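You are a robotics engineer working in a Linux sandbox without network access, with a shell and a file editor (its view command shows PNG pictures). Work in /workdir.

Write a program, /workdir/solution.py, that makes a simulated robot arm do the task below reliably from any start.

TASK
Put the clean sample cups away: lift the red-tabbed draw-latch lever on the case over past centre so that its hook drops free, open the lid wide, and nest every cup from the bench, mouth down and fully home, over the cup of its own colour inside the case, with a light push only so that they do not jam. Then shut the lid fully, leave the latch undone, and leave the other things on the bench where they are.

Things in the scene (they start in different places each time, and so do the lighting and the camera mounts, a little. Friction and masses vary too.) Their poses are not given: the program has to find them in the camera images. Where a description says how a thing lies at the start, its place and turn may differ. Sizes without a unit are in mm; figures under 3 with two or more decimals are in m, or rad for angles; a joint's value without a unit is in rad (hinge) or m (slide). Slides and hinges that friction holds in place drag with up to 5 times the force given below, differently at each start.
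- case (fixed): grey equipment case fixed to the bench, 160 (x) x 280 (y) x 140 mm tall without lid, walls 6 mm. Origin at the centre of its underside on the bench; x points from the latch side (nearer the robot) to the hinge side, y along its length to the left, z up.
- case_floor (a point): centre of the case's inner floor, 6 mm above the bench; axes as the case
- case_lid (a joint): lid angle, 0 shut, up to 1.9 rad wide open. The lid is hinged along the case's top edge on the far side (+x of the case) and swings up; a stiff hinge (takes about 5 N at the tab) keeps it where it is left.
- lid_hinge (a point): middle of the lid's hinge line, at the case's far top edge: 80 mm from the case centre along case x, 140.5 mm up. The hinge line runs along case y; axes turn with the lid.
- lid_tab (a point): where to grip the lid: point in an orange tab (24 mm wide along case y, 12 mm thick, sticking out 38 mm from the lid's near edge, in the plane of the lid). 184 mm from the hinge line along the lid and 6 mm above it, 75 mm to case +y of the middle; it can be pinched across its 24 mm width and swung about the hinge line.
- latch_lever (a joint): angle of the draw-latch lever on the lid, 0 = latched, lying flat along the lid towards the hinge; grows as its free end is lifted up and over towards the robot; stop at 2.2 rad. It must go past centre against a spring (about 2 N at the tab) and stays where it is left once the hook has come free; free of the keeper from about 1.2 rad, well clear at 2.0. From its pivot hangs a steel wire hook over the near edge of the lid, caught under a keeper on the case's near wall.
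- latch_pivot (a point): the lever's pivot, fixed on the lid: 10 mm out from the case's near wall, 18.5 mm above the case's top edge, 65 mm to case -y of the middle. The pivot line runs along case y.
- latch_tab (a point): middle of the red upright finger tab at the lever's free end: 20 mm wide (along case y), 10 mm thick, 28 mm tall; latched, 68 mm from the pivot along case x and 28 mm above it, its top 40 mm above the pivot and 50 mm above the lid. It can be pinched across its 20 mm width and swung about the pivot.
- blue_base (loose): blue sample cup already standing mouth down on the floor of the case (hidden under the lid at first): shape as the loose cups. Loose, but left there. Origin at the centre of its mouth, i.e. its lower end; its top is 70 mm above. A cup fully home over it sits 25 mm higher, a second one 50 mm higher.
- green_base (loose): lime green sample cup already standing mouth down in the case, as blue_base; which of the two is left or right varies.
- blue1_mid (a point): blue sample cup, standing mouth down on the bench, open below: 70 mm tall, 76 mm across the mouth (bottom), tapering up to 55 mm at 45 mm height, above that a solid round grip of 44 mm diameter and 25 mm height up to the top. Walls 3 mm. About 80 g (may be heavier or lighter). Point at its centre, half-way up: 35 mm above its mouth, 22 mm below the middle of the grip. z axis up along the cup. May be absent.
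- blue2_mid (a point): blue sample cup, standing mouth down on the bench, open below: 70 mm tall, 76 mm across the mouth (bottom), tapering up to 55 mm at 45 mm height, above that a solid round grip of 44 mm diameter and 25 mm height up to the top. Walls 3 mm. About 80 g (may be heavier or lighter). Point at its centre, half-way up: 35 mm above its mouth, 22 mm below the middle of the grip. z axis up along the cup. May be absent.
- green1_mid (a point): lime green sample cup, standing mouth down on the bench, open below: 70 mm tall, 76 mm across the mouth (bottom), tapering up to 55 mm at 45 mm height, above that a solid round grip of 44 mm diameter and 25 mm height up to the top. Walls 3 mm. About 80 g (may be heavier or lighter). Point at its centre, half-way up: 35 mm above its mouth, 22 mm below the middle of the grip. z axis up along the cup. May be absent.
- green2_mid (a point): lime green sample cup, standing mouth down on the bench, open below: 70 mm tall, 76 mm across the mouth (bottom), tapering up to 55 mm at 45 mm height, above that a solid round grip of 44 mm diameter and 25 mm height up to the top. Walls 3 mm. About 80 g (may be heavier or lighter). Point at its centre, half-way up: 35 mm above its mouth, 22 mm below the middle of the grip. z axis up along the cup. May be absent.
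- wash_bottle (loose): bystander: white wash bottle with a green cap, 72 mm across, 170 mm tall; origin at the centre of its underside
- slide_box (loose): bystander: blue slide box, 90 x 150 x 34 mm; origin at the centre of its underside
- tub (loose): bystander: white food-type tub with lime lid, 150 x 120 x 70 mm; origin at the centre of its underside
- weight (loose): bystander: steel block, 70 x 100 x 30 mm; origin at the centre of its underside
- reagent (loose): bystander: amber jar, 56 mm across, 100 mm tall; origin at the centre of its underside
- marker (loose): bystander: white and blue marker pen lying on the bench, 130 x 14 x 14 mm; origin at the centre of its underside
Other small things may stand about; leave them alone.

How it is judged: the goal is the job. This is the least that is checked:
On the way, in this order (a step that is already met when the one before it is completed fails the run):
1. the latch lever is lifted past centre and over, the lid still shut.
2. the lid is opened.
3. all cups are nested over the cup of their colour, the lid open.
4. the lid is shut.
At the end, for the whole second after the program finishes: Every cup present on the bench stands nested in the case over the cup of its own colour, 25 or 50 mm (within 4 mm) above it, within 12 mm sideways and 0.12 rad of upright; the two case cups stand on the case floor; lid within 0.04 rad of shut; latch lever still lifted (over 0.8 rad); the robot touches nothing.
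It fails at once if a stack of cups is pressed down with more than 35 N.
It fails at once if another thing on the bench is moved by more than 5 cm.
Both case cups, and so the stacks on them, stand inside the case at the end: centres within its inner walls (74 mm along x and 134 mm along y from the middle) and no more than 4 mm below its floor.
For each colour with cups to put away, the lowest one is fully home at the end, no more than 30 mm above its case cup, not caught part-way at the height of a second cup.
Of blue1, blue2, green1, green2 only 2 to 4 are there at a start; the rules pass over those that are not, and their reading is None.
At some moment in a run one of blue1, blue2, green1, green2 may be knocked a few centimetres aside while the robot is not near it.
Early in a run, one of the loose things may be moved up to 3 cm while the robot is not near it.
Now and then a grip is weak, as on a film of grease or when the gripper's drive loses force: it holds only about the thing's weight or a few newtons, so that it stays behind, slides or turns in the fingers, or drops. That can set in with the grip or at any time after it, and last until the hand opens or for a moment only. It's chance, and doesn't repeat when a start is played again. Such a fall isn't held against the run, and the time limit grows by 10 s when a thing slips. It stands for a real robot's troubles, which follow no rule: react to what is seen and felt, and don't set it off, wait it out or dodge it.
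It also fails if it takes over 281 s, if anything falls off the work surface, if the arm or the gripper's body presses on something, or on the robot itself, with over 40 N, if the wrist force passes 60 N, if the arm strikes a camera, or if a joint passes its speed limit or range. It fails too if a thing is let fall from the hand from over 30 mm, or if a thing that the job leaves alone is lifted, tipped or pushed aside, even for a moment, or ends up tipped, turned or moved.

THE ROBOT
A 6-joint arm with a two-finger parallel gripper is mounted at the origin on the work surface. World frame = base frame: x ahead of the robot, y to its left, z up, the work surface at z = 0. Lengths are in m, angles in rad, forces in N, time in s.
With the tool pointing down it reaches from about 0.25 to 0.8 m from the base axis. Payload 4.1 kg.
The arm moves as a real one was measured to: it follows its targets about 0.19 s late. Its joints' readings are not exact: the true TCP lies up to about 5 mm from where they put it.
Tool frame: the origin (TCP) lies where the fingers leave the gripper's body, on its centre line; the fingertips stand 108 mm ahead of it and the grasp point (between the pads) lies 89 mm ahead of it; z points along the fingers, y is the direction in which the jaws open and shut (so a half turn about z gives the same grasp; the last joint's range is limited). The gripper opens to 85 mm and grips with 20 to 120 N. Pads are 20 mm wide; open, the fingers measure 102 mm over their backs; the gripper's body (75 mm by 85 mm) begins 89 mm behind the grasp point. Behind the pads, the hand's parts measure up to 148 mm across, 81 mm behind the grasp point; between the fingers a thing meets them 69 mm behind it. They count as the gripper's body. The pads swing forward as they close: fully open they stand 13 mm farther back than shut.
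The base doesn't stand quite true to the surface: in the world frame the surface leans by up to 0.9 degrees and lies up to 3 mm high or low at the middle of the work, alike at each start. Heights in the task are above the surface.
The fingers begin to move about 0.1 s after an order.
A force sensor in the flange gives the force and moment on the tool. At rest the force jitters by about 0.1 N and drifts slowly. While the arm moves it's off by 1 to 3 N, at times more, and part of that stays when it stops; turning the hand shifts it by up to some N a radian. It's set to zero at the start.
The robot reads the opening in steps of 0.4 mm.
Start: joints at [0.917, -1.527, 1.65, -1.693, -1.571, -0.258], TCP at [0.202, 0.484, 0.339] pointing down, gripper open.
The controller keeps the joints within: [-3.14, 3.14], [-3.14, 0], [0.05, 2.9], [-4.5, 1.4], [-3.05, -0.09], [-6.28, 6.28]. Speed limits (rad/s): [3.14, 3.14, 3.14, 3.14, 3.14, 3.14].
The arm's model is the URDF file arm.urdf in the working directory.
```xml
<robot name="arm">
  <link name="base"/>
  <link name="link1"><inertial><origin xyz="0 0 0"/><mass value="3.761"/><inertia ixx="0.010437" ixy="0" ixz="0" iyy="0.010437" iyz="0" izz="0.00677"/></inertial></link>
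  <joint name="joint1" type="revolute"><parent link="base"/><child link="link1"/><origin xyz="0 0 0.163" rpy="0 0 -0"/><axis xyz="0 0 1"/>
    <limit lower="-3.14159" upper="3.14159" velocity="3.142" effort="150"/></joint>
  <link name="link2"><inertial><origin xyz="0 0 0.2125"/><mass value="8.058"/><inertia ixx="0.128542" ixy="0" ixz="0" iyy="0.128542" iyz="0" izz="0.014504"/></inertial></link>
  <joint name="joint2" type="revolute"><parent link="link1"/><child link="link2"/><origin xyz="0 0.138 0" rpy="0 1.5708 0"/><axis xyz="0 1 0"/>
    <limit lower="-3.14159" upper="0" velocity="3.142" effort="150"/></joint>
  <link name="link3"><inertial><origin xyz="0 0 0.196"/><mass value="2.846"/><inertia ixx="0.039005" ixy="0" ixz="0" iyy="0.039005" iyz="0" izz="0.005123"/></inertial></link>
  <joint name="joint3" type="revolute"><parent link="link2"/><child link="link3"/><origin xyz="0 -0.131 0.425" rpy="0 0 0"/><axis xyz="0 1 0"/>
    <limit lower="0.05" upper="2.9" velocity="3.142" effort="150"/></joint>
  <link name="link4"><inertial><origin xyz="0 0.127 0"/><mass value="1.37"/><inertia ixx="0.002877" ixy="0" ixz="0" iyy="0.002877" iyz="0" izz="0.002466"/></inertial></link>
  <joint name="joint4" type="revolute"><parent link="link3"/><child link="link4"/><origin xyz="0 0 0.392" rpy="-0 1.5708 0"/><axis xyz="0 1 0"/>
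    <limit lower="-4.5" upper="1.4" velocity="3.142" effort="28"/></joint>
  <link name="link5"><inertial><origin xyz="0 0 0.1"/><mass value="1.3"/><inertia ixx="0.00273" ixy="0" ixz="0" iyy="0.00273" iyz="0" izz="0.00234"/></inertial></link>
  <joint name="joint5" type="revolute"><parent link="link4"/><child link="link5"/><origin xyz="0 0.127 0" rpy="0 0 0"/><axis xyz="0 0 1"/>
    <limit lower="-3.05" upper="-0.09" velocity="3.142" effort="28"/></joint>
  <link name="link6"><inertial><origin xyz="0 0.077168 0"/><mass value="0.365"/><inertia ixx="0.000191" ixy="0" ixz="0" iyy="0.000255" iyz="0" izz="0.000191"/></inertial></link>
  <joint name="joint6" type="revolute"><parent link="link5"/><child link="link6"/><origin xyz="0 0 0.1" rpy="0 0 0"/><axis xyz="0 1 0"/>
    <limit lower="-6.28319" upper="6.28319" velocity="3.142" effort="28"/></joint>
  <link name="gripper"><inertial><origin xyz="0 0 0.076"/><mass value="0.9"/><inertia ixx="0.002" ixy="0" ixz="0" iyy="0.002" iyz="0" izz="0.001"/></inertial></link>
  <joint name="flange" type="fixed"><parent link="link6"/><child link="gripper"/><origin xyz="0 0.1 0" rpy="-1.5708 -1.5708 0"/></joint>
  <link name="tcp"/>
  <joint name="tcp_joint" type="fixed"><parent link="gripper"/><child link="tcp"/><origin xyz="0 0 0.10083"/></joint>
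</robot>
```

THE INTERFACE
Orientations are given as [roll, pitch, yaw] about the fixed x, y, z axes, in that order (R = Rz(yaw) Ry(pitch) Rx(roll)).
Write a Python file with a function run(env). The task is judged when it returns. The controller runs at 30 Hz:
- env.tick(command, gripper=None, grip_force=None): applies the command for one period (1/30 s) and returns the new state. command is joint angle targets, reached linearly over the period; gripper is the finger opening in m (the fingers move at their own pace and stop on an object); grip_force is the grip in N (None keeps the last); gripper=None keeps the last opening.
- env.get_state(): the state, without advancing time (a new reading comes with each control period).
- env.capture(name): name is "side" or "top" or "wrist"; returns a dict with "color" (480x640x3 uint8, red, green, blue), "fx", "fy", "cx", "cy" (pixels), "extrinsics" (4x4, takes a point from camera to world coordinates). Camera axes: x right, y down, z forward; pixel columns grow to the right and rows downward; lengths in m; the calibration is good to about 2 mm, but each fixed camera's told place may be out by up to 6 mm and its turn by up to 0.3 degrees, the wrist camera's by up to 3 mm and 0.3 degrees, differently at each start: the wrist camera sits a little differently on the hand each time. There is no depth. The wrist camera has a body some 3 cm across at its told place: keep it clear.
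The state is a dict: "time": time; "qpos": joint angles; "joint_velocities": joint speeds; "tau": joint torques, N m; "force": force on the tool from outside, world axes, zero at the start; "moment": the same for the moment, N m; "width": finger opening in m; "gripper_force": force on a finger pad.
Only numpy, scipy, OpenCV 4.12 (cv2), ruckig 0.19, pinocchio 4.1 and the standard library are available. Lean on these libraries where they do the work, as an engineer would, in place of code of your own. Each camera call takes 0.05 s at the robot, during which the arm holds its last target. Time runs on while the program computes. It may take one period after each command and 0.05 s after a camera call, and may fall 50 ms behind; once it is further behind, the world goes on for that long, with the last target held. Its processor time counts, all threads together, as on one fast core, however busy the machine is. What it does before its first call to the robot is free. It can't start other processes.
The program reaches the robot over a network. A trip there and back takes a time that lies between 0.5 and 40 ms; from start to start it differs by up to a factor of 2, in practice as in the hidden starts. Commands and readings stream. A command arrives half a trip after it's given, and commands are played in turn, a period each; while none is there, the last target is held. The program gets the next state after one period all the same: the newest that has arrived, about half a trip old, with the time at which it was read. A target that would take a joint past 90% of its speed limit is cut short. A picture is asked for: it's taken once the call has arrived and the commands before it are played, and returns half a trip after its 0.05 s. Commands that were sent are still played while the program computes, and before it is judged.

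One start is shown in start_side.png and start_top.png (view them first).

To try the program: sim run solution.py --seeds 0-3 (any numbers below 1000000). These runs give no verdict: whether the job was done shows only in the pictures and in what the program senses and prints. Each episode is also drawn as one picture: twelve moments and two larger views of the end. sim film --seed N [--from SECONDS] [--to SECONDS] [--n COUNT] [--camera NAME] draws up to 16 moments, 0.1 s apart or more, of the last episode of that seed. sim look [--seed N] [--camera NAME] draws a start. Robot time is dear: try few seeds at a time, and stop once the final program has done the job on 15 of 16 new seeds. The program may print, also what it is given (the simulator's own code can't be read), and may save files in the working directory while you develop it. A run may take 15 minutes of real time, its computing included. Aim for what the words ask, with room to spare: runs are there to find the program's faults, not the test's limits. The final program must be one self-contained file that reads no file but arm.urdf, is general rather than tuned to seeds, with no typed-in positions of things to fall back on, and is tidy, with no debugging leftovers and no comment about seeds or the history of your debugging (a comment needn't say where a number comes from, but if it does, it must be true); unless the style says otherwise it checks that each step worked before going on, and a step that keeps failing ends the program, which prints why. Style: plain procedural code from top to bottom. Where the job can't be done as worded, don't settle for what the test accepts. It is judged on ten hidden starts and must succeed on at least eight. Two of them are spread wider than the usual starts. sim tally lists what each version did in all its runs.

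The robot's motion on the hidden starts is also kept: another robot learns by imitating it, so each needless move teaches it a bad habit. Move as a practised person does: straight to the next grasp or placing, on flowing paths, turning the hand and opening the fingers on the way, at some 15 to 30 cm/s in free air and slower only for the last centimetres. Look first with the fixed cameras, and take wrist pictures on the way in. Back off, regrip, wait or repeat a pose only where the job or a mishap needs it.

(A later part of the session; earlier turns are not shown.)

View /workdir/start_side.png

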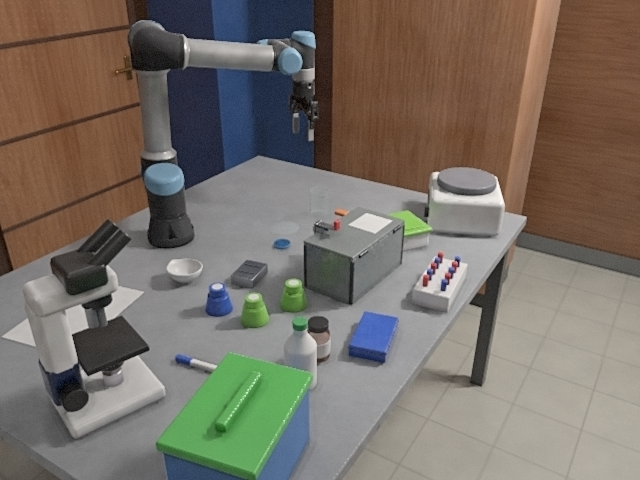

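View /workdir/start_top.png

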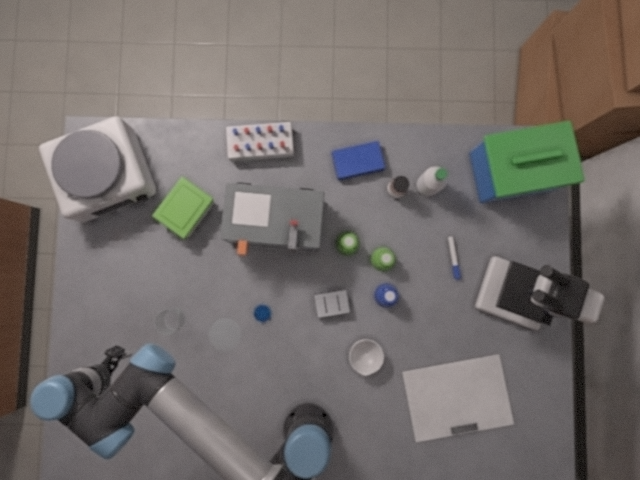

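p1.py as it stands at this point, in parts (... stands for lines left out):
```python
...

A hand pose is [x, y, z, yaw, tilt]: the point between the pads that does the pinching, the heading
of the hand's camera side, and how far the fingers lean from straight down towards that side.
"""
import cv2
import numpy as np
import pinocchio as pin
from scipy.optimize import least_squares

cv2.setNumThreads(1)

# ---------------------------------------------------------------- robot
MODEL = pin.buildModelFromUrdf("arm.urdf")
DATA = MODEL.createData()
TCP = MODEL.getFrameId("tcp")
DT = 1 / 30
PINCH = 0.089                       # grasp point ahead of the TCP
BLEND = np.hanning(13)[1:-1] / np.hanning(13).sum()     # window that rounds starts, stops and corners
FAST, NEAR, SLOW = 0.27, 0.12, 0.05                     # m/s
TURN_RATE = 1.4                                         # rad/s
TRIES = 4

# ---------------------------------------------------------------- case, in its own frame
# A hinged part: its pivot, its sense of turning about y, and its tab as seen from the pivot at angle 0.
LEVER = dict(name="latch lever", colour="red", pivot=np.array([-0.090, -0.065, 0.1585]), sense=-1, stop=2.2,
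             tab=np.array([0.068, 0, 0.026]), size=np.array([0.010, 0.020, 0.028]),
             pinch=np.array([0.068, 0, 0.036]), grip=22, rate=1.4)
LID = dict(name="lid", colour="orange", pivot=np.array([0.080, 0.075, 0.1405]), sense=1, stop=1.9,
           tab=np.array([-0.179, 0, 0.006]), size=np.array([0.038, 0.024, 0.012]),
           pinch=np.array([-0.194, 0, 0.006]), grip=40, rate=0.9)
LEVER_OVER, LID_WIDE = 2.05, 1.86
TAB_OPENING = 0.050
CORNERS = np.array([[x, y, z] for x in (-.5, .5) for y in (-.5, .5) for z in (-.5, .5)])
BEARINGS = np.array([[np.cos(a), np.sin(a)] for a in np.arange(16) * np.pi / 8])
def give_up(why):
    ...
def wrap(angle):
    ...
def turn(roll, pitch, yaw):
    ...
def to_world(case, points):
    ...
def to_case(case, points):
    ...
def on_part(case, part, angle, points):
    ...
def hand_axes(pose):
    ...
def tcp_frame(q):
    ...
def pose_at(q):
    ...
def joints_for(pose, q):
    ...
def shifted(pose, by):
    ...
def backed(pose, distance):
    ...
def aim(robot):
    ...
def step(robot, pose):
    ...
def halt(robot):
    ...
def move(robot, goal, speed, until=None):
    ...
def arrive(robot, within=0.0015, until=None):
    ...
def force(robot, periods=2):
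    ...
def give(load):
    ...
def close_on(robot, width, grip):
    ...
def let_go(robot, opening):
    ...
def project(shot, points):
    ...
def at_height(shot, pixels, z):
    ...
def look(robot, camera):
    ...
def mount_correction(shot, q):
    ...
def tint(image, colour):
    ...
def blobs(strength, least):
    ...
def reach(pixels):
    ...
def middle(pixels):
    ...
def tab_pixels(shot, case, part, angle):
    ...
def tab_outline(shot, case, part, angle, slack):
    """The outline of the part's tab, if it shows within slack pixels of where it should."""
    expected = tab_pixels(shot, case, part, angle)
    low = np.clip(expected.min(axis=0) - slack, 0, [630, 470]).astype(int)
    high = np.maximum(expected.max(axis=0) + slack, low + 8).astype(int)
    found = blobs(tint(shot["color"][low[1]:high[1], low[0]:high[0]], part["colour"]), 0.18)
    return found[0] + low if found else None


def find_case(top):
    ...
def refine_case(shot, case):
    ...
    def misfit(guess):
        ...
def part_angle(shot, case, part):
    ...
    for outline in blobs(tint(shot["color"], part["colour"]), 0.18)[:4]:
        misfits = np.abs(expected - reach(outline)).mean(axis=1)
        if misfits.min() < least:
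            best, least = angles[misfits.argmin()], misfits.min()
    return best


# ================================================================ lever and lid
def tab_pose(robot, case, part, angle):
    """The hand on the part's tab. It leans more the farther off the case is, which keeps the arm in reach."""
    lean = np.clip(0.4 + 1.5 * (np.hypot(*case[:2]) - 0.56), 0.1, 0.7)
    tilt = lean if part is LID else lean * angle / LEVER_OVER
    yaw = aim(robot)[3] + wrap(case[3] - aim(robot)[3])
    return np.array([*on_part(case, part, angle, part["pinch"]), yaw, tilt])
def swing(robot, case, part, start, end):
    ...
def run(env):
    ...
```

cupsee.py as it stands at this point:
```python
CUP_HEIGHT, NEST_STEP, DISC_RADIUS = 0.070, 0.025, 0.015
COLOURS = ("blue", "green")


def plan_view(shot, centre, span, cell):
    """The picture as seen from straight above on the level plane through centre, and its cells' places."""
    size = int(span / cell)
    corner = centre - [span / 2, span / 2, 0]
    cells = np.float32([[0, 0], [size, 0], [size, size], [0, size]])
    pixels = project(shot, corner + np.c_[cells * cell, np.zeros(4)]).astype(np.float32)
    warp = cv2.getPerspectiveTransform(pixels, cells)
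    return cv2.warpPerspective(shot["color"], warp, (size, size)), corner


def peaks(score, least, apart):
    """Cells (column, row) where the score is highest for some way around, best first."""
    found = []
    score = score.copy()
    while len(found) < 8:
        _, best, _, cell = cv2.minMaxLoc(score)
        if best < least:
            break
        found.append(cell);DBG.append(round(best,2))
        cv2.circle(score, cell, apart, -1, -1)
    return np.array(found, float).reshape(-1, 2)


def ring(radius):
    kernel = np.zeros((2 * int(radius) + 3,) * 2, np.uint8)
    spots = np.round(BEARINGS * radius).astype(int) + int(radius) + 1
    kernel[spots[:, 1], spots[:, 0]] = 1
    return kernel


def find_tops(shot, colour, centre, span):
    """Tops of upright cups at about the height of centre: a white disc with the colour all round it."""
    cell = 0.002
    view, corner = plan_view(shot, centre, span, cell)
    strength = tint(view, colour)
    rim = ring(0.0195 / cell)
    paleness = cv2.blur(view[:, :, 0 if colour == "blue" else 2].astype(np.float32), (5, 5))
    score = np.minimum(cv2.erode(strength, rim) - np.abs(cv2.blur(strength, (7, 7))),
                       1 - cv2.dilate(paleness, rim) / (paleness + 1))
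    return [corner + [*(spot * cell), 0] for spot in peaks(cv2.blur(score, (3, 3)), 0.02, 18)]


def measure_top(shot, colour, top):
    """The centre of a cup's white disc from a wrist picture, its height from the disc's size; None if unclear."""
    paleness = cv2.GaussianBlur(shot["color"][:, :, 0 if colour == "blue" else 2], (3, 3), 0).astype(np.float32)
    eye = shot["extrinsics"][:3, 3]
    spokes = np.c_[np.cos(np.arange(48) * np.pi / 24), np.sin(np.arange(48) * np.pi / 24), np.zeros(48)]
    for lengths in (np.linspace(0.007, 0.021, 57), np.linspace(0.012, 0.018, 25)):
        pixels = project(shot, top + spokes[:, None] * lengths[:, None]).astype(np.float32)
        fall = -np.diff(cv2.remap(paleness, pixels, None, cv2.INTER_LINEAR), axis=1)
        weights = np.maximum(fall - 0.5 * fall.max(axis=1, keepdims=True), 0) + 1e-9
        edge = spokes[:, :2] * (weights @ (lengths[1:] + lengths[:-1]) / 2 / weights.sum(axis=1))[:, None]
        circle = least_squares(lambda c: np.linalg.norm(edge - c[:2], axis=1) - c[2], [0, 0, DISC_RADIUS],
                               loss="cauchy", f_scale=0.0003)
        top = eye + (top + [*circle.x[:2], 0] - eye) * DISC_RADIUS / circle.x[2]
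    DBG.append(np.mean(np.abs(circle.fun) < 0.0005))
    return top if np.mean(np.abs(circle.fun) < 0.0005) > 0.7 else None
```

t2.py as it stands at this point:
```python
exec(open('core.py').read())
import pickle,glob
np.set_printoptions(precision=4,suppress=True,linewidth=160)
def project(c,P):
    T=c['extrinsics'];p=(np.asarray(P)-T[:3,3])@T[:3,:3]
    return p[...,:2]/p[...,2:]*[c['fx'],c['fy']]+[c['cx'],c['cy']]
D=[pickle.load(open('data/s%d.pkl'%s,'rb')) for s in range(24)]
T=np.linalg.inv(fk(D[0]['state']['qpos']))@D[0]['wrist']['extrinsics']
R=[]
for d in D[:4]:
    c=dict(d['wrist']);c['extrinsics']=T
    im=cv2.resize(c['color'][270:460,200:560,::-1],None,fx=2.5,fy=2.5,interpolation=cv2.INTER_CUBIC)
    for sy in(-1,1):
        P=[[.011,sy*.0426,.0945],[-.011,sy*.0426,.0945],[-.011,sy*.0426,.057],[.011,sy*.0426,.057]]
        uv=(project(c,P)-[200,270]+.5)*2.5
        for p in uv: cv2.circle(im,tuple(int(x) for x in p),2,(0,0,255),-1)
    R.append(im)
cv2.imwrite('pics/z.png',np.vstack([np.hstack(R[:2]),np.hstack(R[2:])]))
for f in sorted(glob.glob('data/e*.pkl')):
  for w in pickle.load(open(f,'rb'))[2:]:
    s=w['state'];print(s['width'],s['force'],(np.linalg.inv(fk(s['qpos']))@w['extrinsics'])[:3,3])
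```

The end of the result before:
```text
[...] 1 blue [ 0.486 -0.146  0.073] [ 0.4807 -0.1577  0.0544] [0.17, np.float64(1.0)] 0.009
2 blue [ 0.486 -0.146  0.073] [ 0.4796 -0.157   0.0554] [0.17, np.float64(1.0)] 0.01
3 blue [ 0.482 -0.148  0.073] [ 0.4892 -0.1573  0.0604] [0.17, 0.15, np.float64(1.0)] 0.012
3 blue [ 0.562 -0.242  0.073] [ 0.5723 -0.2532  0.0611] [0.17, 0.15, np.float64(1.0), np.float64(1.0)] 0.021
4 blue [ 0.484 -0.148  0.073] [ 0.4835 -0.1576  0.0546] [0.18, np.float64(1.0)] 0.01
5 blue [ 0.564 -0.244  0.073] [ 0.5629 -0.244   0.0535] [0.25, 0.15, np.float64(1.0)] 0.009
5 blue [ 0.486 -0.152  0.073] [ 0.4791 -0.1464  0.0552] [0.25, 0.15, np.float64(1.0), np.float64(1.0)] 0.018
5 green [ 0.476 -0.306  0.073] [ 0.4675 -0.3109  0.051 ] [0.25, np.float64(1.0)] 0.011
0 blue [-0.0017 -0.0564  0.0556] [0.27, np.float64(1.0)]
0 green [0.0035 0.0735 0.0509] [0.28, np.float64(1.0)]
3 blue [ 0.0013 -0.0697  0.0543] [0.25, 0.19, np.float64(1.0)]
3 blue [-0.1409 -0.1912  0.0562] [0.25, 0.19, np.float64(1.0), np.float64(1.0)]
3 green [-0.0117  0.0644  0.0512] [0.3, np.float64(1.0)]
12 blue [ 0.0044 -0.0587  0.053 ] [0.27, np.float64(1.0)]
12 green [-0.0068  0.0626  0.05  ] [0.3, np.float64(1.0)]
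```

```bash
cd /workdir; sim film --seed 12 --from 12 --to 21 --n 6 --camera side; python3 - <<'E'
import pickle,cv2,numpy as np
R=[]
for s in (3,12):
    L,P=pickle.load(open('data/run%d.pkl'%s,'rb'));S=[c['color'][110:310,250:450,::-1] for n,t,c in P if n=='side'];T=[c['color'][140:340,170:370,::-1] for n,t,c in P if n=='top']
    R.append(np.hstack([cv2.resize(x,None,fx=3,fy=3,interpolation=cv2.INTER_CUBIC) for x in S+T[1:]]))
cv2.imwrite('pics/z.png',np.vstack(R))
E
```

View /workdir/pics/z.png

```text
picture: /workdir/pics/part_1_12.png
```

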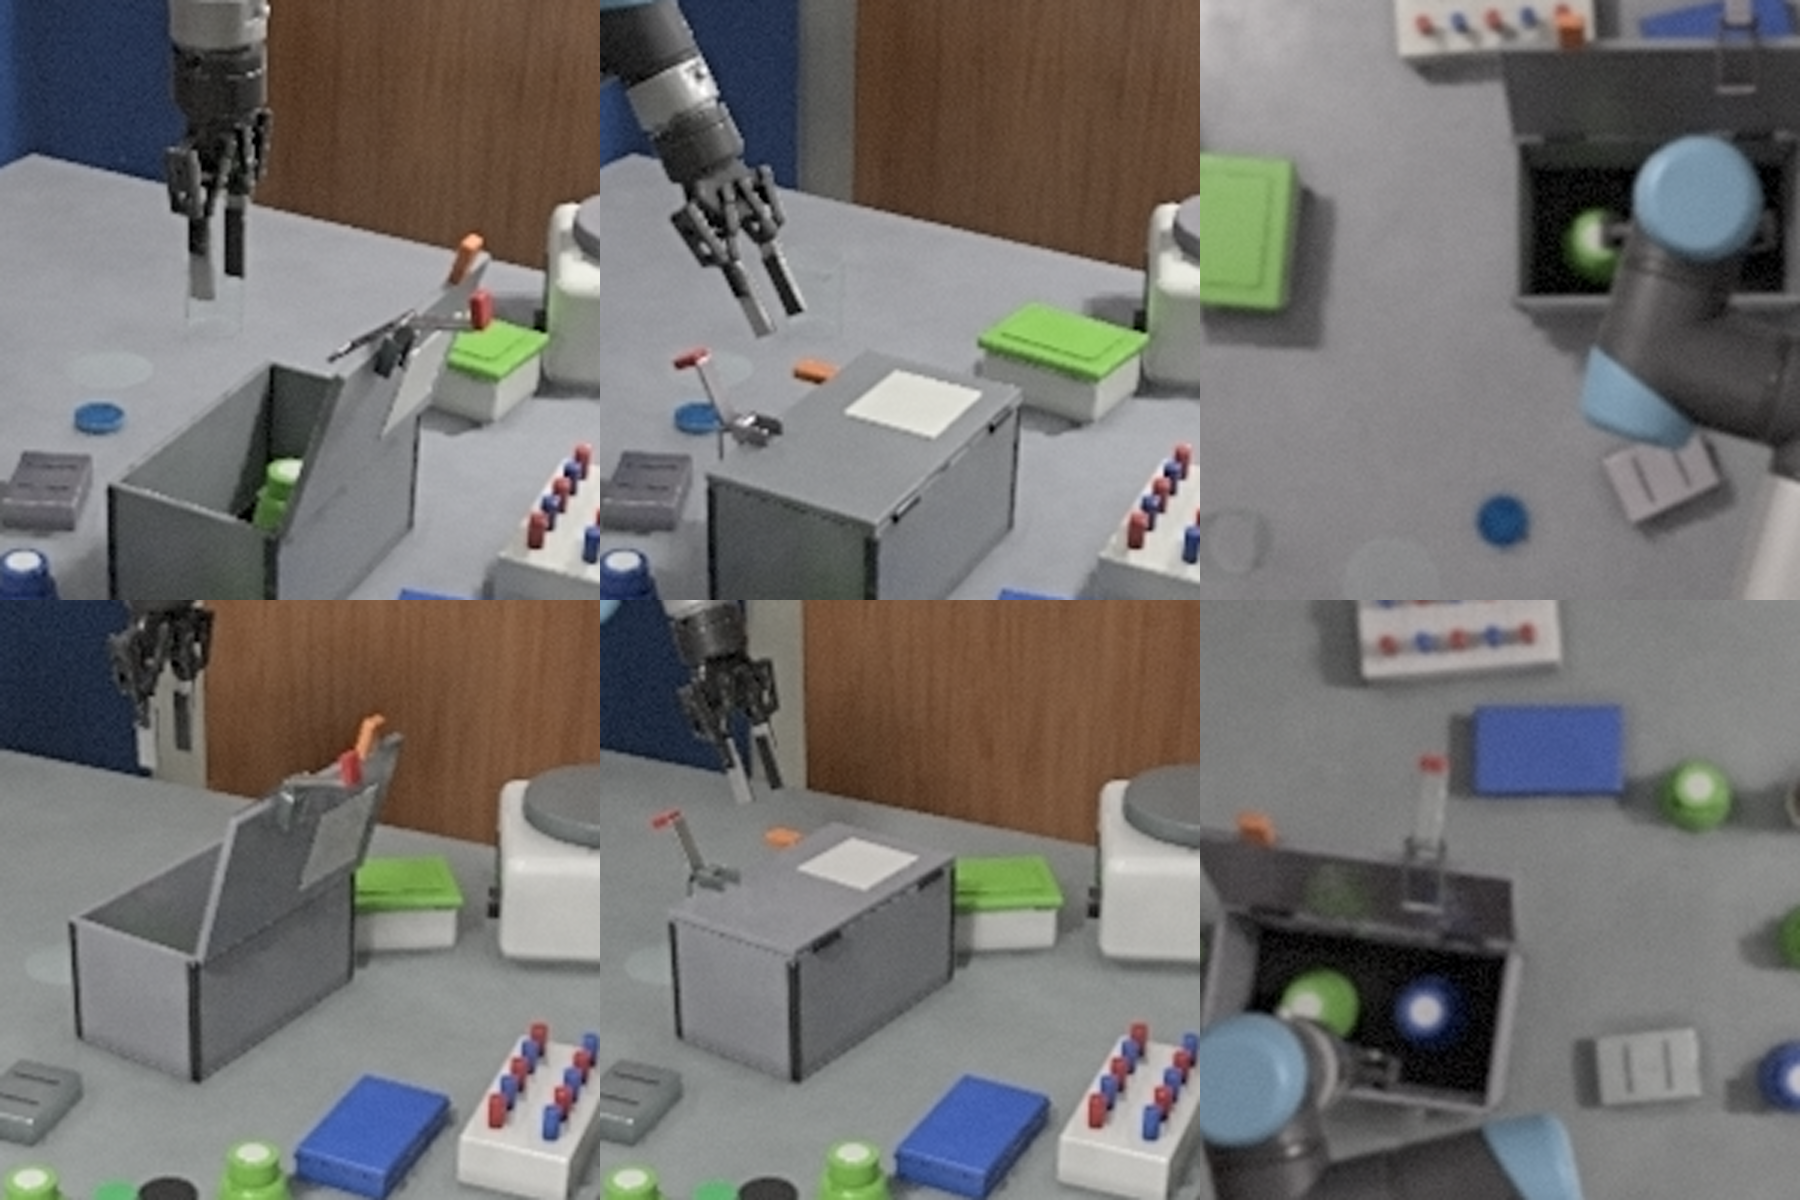

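```bash
cd /workdir; python3 - <<'E'
s=open('p1.py').read()
head=s[:s.index('# ================================================================ lever and lid')]
head=head.replace("pinch=np.array([0.068, 0, 0.036]), grip=22","pinch=np.array([0.068, 0, 0.033]), grip=22")
head=head.replace('''CORNERS =''','''
# ---------------------------------------------------------------- cups
COLOURS = ("blue", "green")
CUP_HEIGHT, NEST_STEP, FLOOR = 0.070, 0.025, 0.006
DISC_RADIUS = 0.014                 # the white disc on a cup's top
CUP_WIDTH, CUP_OPENING, CUP_GRIP = 0.044, 0.064, 25
HOLD_DEPTH = 0.004                  # grasp point below the top: the fingertips stop short of the shoulder
MARGIN = 0.02                       # room wanted between the hand and things it passes

CORNERS =''')
head=head.replace('''    return found[0] + low if found else None''','''    return min((outline + low for outline in found), default=None,
               key=lambda outline: np.abs(reach(outline) - reach(expected)).sum())''')
cups=open('cupsee.py').read()
cups=cups[cups.index('def plan_view'):].replace(';DBG.append(round(best,2))','').replace("    DBG.append(np.mean(np.abs(circle.fun) < 0.0005))\n","").replace("0.02, 18)","0.05, 18)")
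rest='''

def find_tall_things(top, centre, span):
    """Places of the wash bottle's green cap and of the jar's black one (and of whatever looks like them)."""
    cell = 0.004
    found = {}
    for kind, height, radius in (("bottle", 0.17, 0.026), ("jar", 0.10, 0.034)):
        view, corner = plan_view(top, np.array([*centre[:2], height]), span, cell)
        r, g, b = cv2.split(view.astype(np.float32))
        if kind == "bottle":
            strength = (g - r) / (g + 15) * (g > b)
        else:
            strength = 1 - np.maximum(np.maximum(r, g), b) / np.median(g)
        score = cv2.blur(strength, (3, 3)) - np.maximum(cv2.dilate(strength, ring(radius / cell)), 0)
        found[kind] = [corner + [*(spot * cell), 0] for spot in peaks(score, 0.12, 10)]
    return found


def nearest(points, place, within):
    """The point nearest to the place in plan, if there is one within that distance."""
    near = [point for point in points if np.linalg.norm((point - place)[:2]) < within]
    return min(near, key=lambda point: np.linalg.norm((point - place)[:2]), default=None)


def sight_cup(shot, colour, expected, within):
    """The top of the upright cup near the expected place, from a wrist picture; None if there is none."""
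    top = nearest(find_tops(shot, colour, expected, 2 * within + 0.06), expected, within)
    return None if top is None else measure_top(shot, colour, top)


# ================================================================ keeping clear
def solids(scene, but=None):
    """What the hand must keep clear of, as rounded boxes: centres, axes, half sizes and roundings."""
    case, lid = scene["case"], scene["lid"]
    axes = turn(0, 0, case[3])
    boxes = []
    for side in (-1, 1):
        boxes.append((to_world(case, [side * 0.077, 0, 0.07]), axes, [0.003, 0.14, 0.07], 0))
        boxes.append((to_world(case, [0, side * 0.137, 0.07]), axes, [0.08, 0.003, 0.07], 0))
    for centre, half in (([-0.08, -0.075, 0.004], [0.08, 0.14, 0.004]),         # the lid
                         ([-0.19, -0.14, 0.02], [0.04, 0.016, 0.06])):          # the open latch and its hook
        boxes.append((on_part(case, LID, lid, np.array(centre)), axes @ turn(0, lid, 0), half, 0))
    posts = [(cup["top"], cup["top"][2] - 0.02, 0.03) for cup in scene["cups"] if cup is not but]
    posts += [(place, 0.09, 0.03) for place in scene["tall"]["jar"]]
    posts += [(place, *shape) for place in scene["tall"]["bottle"] for shape in ((0.11, 0.038), (0.16, 0.02))]
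    boxes += [([*place[:2], height / 2], np.eye(3), [0, 0, height / 2], radius) for place, height, radius in posts]
    return [np.array(column) for column in zip(*boxes)]


def gaps(boxes, poses, loaded=False):
    """The room between the hand (with a cup in it, if loaded) and each box, at each of the poses."""
    balls = np.array([[0, side * y, z, r] for side in (-1, 1)
                      for y, z, r in ((0.035, 0.008, 0.009), (0.036, -0.02, 0.01), (0.048, -0.048, 0.016),
                                      (0.056, -0.075, 0.02), (0.006, -0.105, 0.039))]
                     + [[0, 0, -0.155, 0.042], [0, 0, -0.21, 0.042], [0.0765, -0.0175, -0.17, 0.024],
                        [0, 0, -0.29, 0.06]])
    centres = poses[:, None, :3] + balls[:, :3] @ np.array([hand_axes(pose).T for pose in poses])
    wrist = centres[:, -1]
    heading = np.arctan2(wrist[:, 1], wrist[:, 0]) - np.arcsin(0.134 / np.maximum(np.hypot(*wrist.T[:2]), 0.14))
    elbow_side = wrist - 0.1 * np.c_[np.cos(heading), np.sin(heading), 0 * heading]
    centres, radii = np.concatenate([centres, elbow_side[:, None]], axis=1), np.append(balls[:, 3], 0.065)
    if loaded:
        mouth = np.c_[0.034 * BEARINGS[::2], np.full(8, HOLD_DEPTH - CUP_HEIGHT + 0.005)]
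        centres = np.concatenate([centres, poses[:, None, :3] + mouth], axis=1)
        radii = np.append(radii, np.full(8, 0.005))
    places, axes, halves, roundings = boxes
    outside = np.maximum(np.abs((centres.reshape(-1, 3) - places[:, None]) @ axes) - halves[:, None], 0)
    distances = np.sqrt(np.einsum("bpi,bpi->bp", outside, outside)).reshape(len(places), len(poses), -1)
    return ((distances - radii).min(axis=2) - roundings[:, None]).T


def best_stance(boxes, case, point, yaw, tilts):
    """The hand pose at the point that can be reached from above with room to spare and the least turning."""
    stances = np.array([[*point, case[3] + angle, tilt] for tilt in tilts for angle in np.arange(-12, 9) * np.pi / 12])
    room = np.min([gaps(boxes, stances + [0, 0, rise, 0, 0]) for rise in (0, 0.03, 0.06)], axis=0)
    costs = (np.abs(stances[:, 3] - yaw) / TURN_RATE + 3 * np.abs(stances[:, 4])
             + 200 * np.maximum(MARGIN - room, 0).sum(axis=1))
    return stances[costs.argmin()]


def best_route(boxes, case, start, end, loaded=False):
    """Via poses of the quickest clear way up from start, across, and down to end."""
    def raised(pose):
        return [np.array([*pose[:2], z, *pose[3:]])
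                for z in [pose[2]] + [z for z in (0.16, 0.2, 0.24, 0.28, 0.33) if z > pose[2] + 0.015]]

    def length(route):
        return np.linalg.norm(np.diff(np.array([start, *route, end])[:, :3], axis=0), axis=1).cumsum()

    routes = []
    for up in raised(start):
        for over in raised(end):
            past_lid = np.array([*to_world(case, [-0.02, -0.2, 0])[:2], max(up[2], over[2]), *(up[3:] + over[3:]) / 2])
            routes += [[up, over], [up, past_lid, over]]
    wanted = np.minimum(MARGIN, gaps(boxes, np.array([start, end]), loaded).min(axis=0) - 0.002)
    best, least = None, np.inf
    for route in sorted(routes, key=lambda route: length(route)[-1]):
        along = np.append(0, length(route))
        if along[-1] > least:
            break
        poses = np.array([np.interp(np.arange(0, along[-1], 0.02), along, values)
                          for values in np.array([start, *route, end]).T]).T
        poses = gaussian_filter1d(poses, 1.5, axis=0, mode="nearest")      # the arm cuts corners
        cost = along[-1] + 20 * np.maximum(wanted - gaps(boxes, poses, loaded).min(axis=0), 0).sum()
        if cost < least:
            best, least = route, cost
    return best


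def travel(robot, route, until=None):
    return any(move(robot, pose, FAST, until) for pose in route)


# ================================================================ lever and lid
def tab_pose(robot, case, part, angle):
    """The hand on the part's tab. It leans more the farther off the case is, which keeps the arm in reach."""
    lean = np.clip(0.4 + 1.5 * (np.hypot(*case[:2]) - 0.56), 0.1, 0.7)
    tilt = lean if part is LID else lean - 0.25 + 0.4 * (angle - 1.2)
    yaw = aim(robot)[3] + wrap(case[3] - aim(robot)[3])
    return np.array([*on_part(case, part, angle, part["pinch"]), yaw, tilt])


def swing(robot, case, part, start, end):
    """Pinch the tab, coming from just behind it, and swing it round, letting it turn between the pads."""
    width = part["size"][1]
    move(robot, backed(tab_pose(robot, case, part, start), 0.02), NEAR)
    move(robot, tab_pose(robot, case, part, start), SLOW)
    arrive(robot, 0.004)
    rest = force(robot, 4)
    if not close_on(robot, width, part["grip"]):
        print(f"the fingers missed the {part['name']}'s tab")
        return
    sideways = turn(0, 0, case[3])[:, 1]
    pivot = to_world(case, part["pivot"])
    way = np.sign(end - start)
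    offset, angle, drags = np.zeros(2), start, []
    while way * (end - angle) > 0:
        to_go = way * (end - angle) if way > 0 else angle - 0.015
        angle += way * DT * part["rate"] * np.clip(min(abs(angle - start) / 0.1 + 0.4, to_go / 0.15),
                                                   0.2 if way > 0 else 0.06, 1)
        pose = tab_pose(robot, case, part, angle)
        outward = (pose[:3] - pivot) / np.linalg.norm(pose[:3] - pivot)
        step(robot, shifted(pose, offset @ [outward, sideways]))
        if robot["state"]["width"] < width - 0.007:
            print(f"the {part['name']}'s tab slipped from the fingers")
            return halt(robot)
        spoke = pose_at(robot["state"]["qpos"])[:3] - pivot
        spoke /= np.linalg.norm(spoke)
        load = force(robot) - rest
        offset += give(np.array([spoke @ load, sideways @ load]))
        drags.append(-way * part["sense"] * np.cross(sideways, spoke) @ load)
        at_stop = angle < 0.03 and way < 0 and drags[-1] > np.median(drags) + 5
        if at_stop or drags[-1] > 40:
            return halt(robot)
    arrive(robot, 0.003)


def release_tab(robot, case, part):
    """Let go of the tab, see what angle the part stands at, and draw the hand back."""
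    let_go(robot, TAB_OPENING)
    angle = part_angle(look(robot, "wrist"), case, part)
    move(robot, backed(aim(robot), 0.045), NEAR)
    return angle


def look_again(robot, case, part):
    """The part's angle after a swing that went wrong, seen from clear of it once it has come to rest."""
    for _ in range(2):
        move(robot, shifted(backed(aim(robot), 0.015), [0, 0, 0.025]), NEAR)
        arrive(robot)
        angle = part_angle(look(robot, "wrist"), case, part)
        if angle is not None:
            return angle
    give_up(f"the {part['name']}'s tab is not to be seen")


def set_part(robot, case, part, angle, end, is_done):
    """Swing the part from its angle to the end, taking hold again if it stays behind. Returns the angle reached."""
    for _ in range(TRIES):
        swing(robot, case, part, angle, end)
        angle = release_tab(robot, case, part)
        print('angle',part['name'],angle)
        if angle is None or not is_done(angle):
            angle = look_again(robot, case, part)
            if not is_done(angle):
                print(f"the {part['name']} stands at {angle:.2f} rad: taking hold again")
                above = backed(tab_pose(robot, case, part, angle), 0.06)
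                move(robot, shifted(above, [0, 0, max(0, aim(robot)[2] - above[2])]), FAST)
                move(robot, above, FAST)
                continue
        return angle
    give_up(f"the {part['name']} would not go to {end:.2f} rad")


def lid_gap(first_side, side, case):
    """The lid's angle when nearly shut, from how far its tab is from where the side camera first saw it."""
    before, after = (tab_outline(shot, case, LID, 0, 16) for shot in (first_side, side))
    if before is None or after is None:
        return None
    per_rad = (middle(tab_pixels(side, case, LID, 0.05)) - middle(tab_pixels(side, case, LID, 0))) / 0.05
    return (middle(after) - middle(before)) @ per_rad / (per_rad @ per_rad)


# ================================================================ cups
def survey(robot, scene):
    """Follow things that have been moved a little, with the top camera; hidden ones keep their places."""
    top = look(robot, "top")
    for cup in scene["cups"]:
        others = [other["top"] for other in scene["cups"] if other is not cup]
        seen = [place for place in find_tops(top, cup["colour"], cup["top"], 0.22) if nearest(others, place, 0.03) is None]
        place = nearest(seen, cup["top"], 0.08)
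        if place is not None:
            cup["top"] = place
    for kind, places in find_tall_things(top, scene["middle"], 0.7).items():
        scene["tall"][kind] = places + [old for old in scene["tall"][kind] if nearest(places, old, 0.05) is None]


def plan_pick(scene, cup, start):
    """The pose for grasping the cup, and the way from start to a pose above it."""
    boxes = solids(scene, but=cup)
    grasp = best_stance(boxes, scene["case"], cup["top"] - [0, 0, HOLD_DEPTH], start[3], (0, -0.2))
    print('pick',grasp,gaps(boxes,grasp[None]).min())
    return grasp, best_route(boxes, scene["case"], start, shifted(grasp, [0, 0, 0.07]))


def pick(robot, scene, cup):
    """Go to the cup, sighting it on the way in, and grip it. False if it isn't there or isn't gripped."""
    grasp, route = plan_pick(scene, cup, aim(robot))
    robot["opening"] = CUP_OPENING
    travel(robot, route + [shifted(grasp, [0, 0, 0.07])])
    for within in (0.04, 0.003):
        arrive(robot, within)
        top = sight_cup(look(robot, "wrist"), cup["colour"], cup["top"], 0.06)
        if top is not None:
            break
    else:
        print(f"the {cup['colour']} cup is not where it was")
        return False
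    print('seen',top,top-cup['top'])
    moved, cup["top"] = np.linalg.norm((top - cup["top"])[:2]), top
    grasp[:3] = top - [0, 0, HOLD_DEPTH]
    if moved > 0.02:
        grasp, route = plan_pick(scene, cup, aim(robot))
        travel(robot, route)
    move(robot, shifted(grasp, [0, 0, 0.035]), NEAR)
    move(robot, shifted(grasp, [0, 0, 0.012]), NEAR)
    move(robot, grasp, SLOW)
    return close_on(robot, CUP_WIDTH, CUP_GRIP)


def dropped(robot):
    return robot["state"]["width"] < CUP_WIDTH - 0.008


def held_top(robot, colour):
    """Where the held cup's top is from the grasp point, in the hand's axes; None if it isn't between the pads."""
    shot = look(robot, "wrist")
    hand = shot["extrinsics"] @ np.linalg.inv(robot["camera"])
    on_hand = dict(shot, extrinsics=hand_to_level(robot, hand) @ shot["extrinsics"])
    return sight_cup(on_hand, colour, np.array([0, 0, HOLD_DEPTH - 0.004]), 0.02)


def hand_to_level(robot, hand):
    shift = np.eye(4)
    shift[:3, 3] = -(hand[:3, 3] + PINCH * hand[:3, 2])
    return shift


def press(robot, goal):
    """Lower the hand towards the goal, slowly at the end, until what it holds meets something. True if it did."""
    rest = force(robot, 4)[2]

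    def stopped(threshold):
        return lambda: dropped(robot) or force(robot)[2] - rest > threshold
    met = (move(robot, shifted(goal, [0, 0, 0.055]), 0.18, stopped(7))
           or move(robot, shifted(goal, [0, 0, 0.02]), 0.09, stopped(6))
           or move(robot, shifted(goal, [0, 0, 0.004]), 0.04, stopped(5))
           or move(robot, shifted(goal, [0, 0, -0.012]), 0.012, stopped(4)))
    halt(robot)
    return met


def nest(robot, scene, cup):
    """Carry the held cup to the stack of its colour, push it lightly home and let go. True if it sits there."""
    colour, case = cup["colour"], scene["case"]
    home = scene["stacks"][colour] + [0, 0, NEST_STEP]
    boxes = solids(scene, but=cup)
    start = aim(robot)
    seat = best_stance(boxes, case, home - [0, 0, HOLD_DEPTH], start[3], (start[4],))
    lifted, above = shifted(start, [0, 0, 0.04]), shifted(seat, [0, 0, case[2] + 0.20 - seat[2]])
    route = best_route(boxes, case, lifted, above, loaded=True)
    print('seat',seat,gaps(boxes,seat[None]).min(),[p[2] for p in route])
    if move(robot, lifted, 0.18, lambda: dropped(robot)) or travel(robot, route + [above], lambda: dropped(robot)):
        halt(robot)
        return False
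    arrive(robot, 0.04)
    in_hand = held_top(robot, colour)
    print('in hand',in_hand)
    if in_hand is None:
        return False
    seat[:3] = home - in_hand
    met = press(robot, seat)
    print('met',met,(aim(robot)-seat)[:3])
    let_go(robot, CUP_OPENING)
    top = sight_cup(look(robot, "wrist"), colour, home, 0.03)
    print('after',None if top is None else top-home)
    if top is None or abs(top[2] - home[2]) > 0.008:
        return False
    scene["stacks"][colour] = np.array([*top[:2], home[2]])
    return True


# ================================================================ the job
def do_job(env):
    state = env.get_state()
    q = np.array(state["qpos"])
    robot = dict(env=env, state=state, q=q, trail=np.tile(pose_at(q), (len(BLEND), 1)), opening=TAB_OPENING, grip=20,
                 forces=np.zeros((8, 3)), mount=np.eye(4))

    top, first_side, wrist = look(robot, "top"), look(robot, "side"), look(robot, "wrist")
    robot["mount"] = mount_correction(wrist, q)
    robot["camera"] = np.linalg.inv(tcp_frame(q)) @ wrist["extrinsics"] @ robot["mount"]
    case = find_case(top)
    if case is None:
        give_up("the top camera shows no case")
    cups = [dict(colour=colour, top=place) for colour in COLOURS
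            for place in [place for place in find_tops(top, colour, np.array([0.4, 0, CUP_HEIGHT]), 1.4)
                          if np.hypot(*place[:2]) < 0.88][:2]]
    if not cups:
        give_up("the top camera shows no cups")
    among = np.mean([cup["top"] for cup in cups], axis=0)
    scene = dict(case=case, lid=0.0, cups=cups, stacks={}, middle=among, tall=find_tall_things(top, among, 0.7))
    print(case, cups, scene['tall'])

    view = backed(tab_pose(robot, case, LEVER, 0), 0.06)
    move(robot, view, FAST)
    for within in (0.04, 0.002):
        arrive(robot, within)
        refined = refine_case(look(robot, "wrist"), case)
        if refined is not None:
            break
    else:
        give_up("the wrist camera doesn't show the case's tabs")
    case = scene["case"] = refined
    print(case)
    set_part(robot, case, LEVER, 0, LEVER_OVER, lambda angle: angle > 1.75)

    move(robot, backed(tab_pose(robot, case, LID, 0), 0.07), FAST)
    scene["lid"] = set_part(robot, case, LID, 0, LID_WIDE, lambda angle: angle > 1.74)

    move(robot, np.array([*to_world(case, [-0.03, -0.04, 0.28]), aim(robot)[3], 0]), FAST)
    arrive(robot, 0.05)
    inside = look(robot, "wrist")
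    for colour in COLOURS:
        scene["stacks"][colour] = sight_cup(inside, colour, to_world(case, [0, 0, FLOOR + CUP_HEIGHT]), 0.11)
        print(colour,to_case(case,scene["stacks"][colour]))

    while cups:
        cup = min(cups, key=lambda cup: np.linalg.norm((cup["top"] - case[:3])[:2]))
        if not (pick(robot, scene, cup) and nest(robot, scene, cup)):
            for i in range(40): step(robot,aim(robot))
            look(robot,'wrist');look(robot,'top');look(robot,'side')
            give_up("lost the cup")
        cups[:] = [other for other in cups if other is not cup]
        survey(robot, scene)

    over_tab = backed(tab_pose(robot, case, LID, scene["lid"]), 0.06)
    route = best_route(solids(scene), case, shifted(aim(robot), [0, 0, 0.04]), over_tab)
    move(robot, route[0], FAST)
    robot["opening"] = TAB_OPENING
    travel(robot, route[1:])
    set_part(robot, case, LID, scene["lid"], -0.035, lambda angle: angle < 0.05)
    arrive(robot)
    print('gap',lid_gap(first_side, look(robot, "side"), case))


def run(env):
    try:
        do_job(env)
        print("done: the cups are put away and the lid is shut")
    except RuntimeError as why:
        print("stopped:", why)
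'''
head=head.replace("from scipy.optimize","from scipy.ndimage import gaussian_filter1d\nfrom scipy.optimize")
open('p2.py','w').write(head+cups+rest)
E
cat > t5.py <<'E'
exec(open('p2.py').read())
import pickle,time
np.set_printoptions(precision=3,suppress=True,linewidth=200)
I=[]
for s in range(24):
    top=pickle.load(open('data/s%d.pkl'%s,'rb'))['top'];case=find_case(top)
    cups = [dict(colour=colour, top=place) for colour in COLOURS for place in find_tops(top, colour, np.array([0.4, 0, CUP_HEIGHT]), 1.4)]
    among=np.mean([cup["top"] for cup in cups], axis=0);t=time.time();tall=find_tall_things(top,among,.7);t1=time.time()-t
    im=top['color'][:,:,::-1].copy()
    for k,col in(('bottle',(0,0,255)),('jar',(0,255,255))):
        for p in tall[k]: cv2.circle(im,tuple(project(top,p).astype(int).tolist()),9,col,1)
    scene=dict(case=case,lid=1.86,cups=cups,tall=tall);o=[]
    _p=print;print=lambda *a:0
    for cup in cups:
        t=time.time();g,r=plan_pick(scene,cup,np.array([*to_world(case,[0,0,.12]),case[3],0]));o.append('%.0fms %.0f %d'%((time.time()-t)*1e3,gaps(solids(scene,cup),g[None]).min()*1e3,len(r)))
        a=project(top,g[:3]).astype(int);b=project(top,g[:3]+hand_axes(g)[:,0]*.07).astype(int);cv2.line(im,tuple(a.tolist()),tuple(b.tolist()),(255,0,255) if g[4] else (255,255,255))
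    print=_p;print(s,round(t1,3),o)
    I.append(im[130:370,250:570])
cv2.imwrite('pics/z.png',np.vstack([np.hstack(I[i:i+6]) for i in range(0,24,6)]))
E
OMP_NUM_THREADS=1 python3 t5.py
```

View /workdir/pics/z.png

```text
0 0.004 ['29ms 28 2', '37ms 67 3', '34ms 67 3']
1 0.004 ['16ms 77 2', '17ms -2 2']
2 0.004 ['33ms 78 2', '27ms 118 2', '36ms 22 3']
3 0.004 ['18ms 36 2', '15ms 74 2', '37ms 20 3']
4 0.004 ['37ms 8 3', '40ms -4 3', '78ms 39 3', '25ms 12 3']
5 0.003 ['14ms 11 2', '23ms 10 3']
6 0.003 ['14ms 141 2', '20ms 77 3', '19ms 87 3']
7 0.003 ['24ms 14 3', '27ms 64 3', '18ms 69 2', '23ms 18 3']
8 0.003 ['25ms 91 3', '27ms 20 3']
9 0.003 ['21ms 64 2', '17ms 2 2', '18ms 5 2']
10 0.003 ['20ms 32 2', '21ms 29 3', '19ms 8 3', '19ms 5 3']
11 0.003 ['16ms 19 2', '12ms 13 2']
12 0.003 ['20ms 82 3', '31ms 26 3', '22ms 22 3']
13 0.003 ['14ms 8 3', '19ms 5 2', '14ms 12 3', '16ms 4 3']
14 0.003 ['21ms 13 3', '17ms 16 2', '15ms 12 2', '22ms 14 3']
15 0.003 ['16ms 13 2', '19ms 56 2', '35ms 19 3', '37ms 20 2']
16 0.004 ['23ms 15 2', '22ms 18 3', '21ms 24 3', '31ms 21 3']
17 0.003 ['30ms 24 3', '28ms 10 3', '24ms 53 2', '31ms 43 3']
18 0.003 ['23ms 55 3', '22ms 15 2', '19ms 14 2', '27ms 17 3']
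19 0.003 ['26ms 9 3', '19ms 11 3']
20 0.003 ['13ms 16 2', '21ms 23 3', '20ms 23 3']
21 0.004 ['31ms 38 3', '23ms 72 3', '23ms 11 3', '41ms 25 3']
22 0.004 ['28ms 47 3', '30ms 12 3', '22ms 11 2']
23 0.003 ['28ms 18 3', '29ms 18 3', '15ms 10 2', '22ms 13 3']
```

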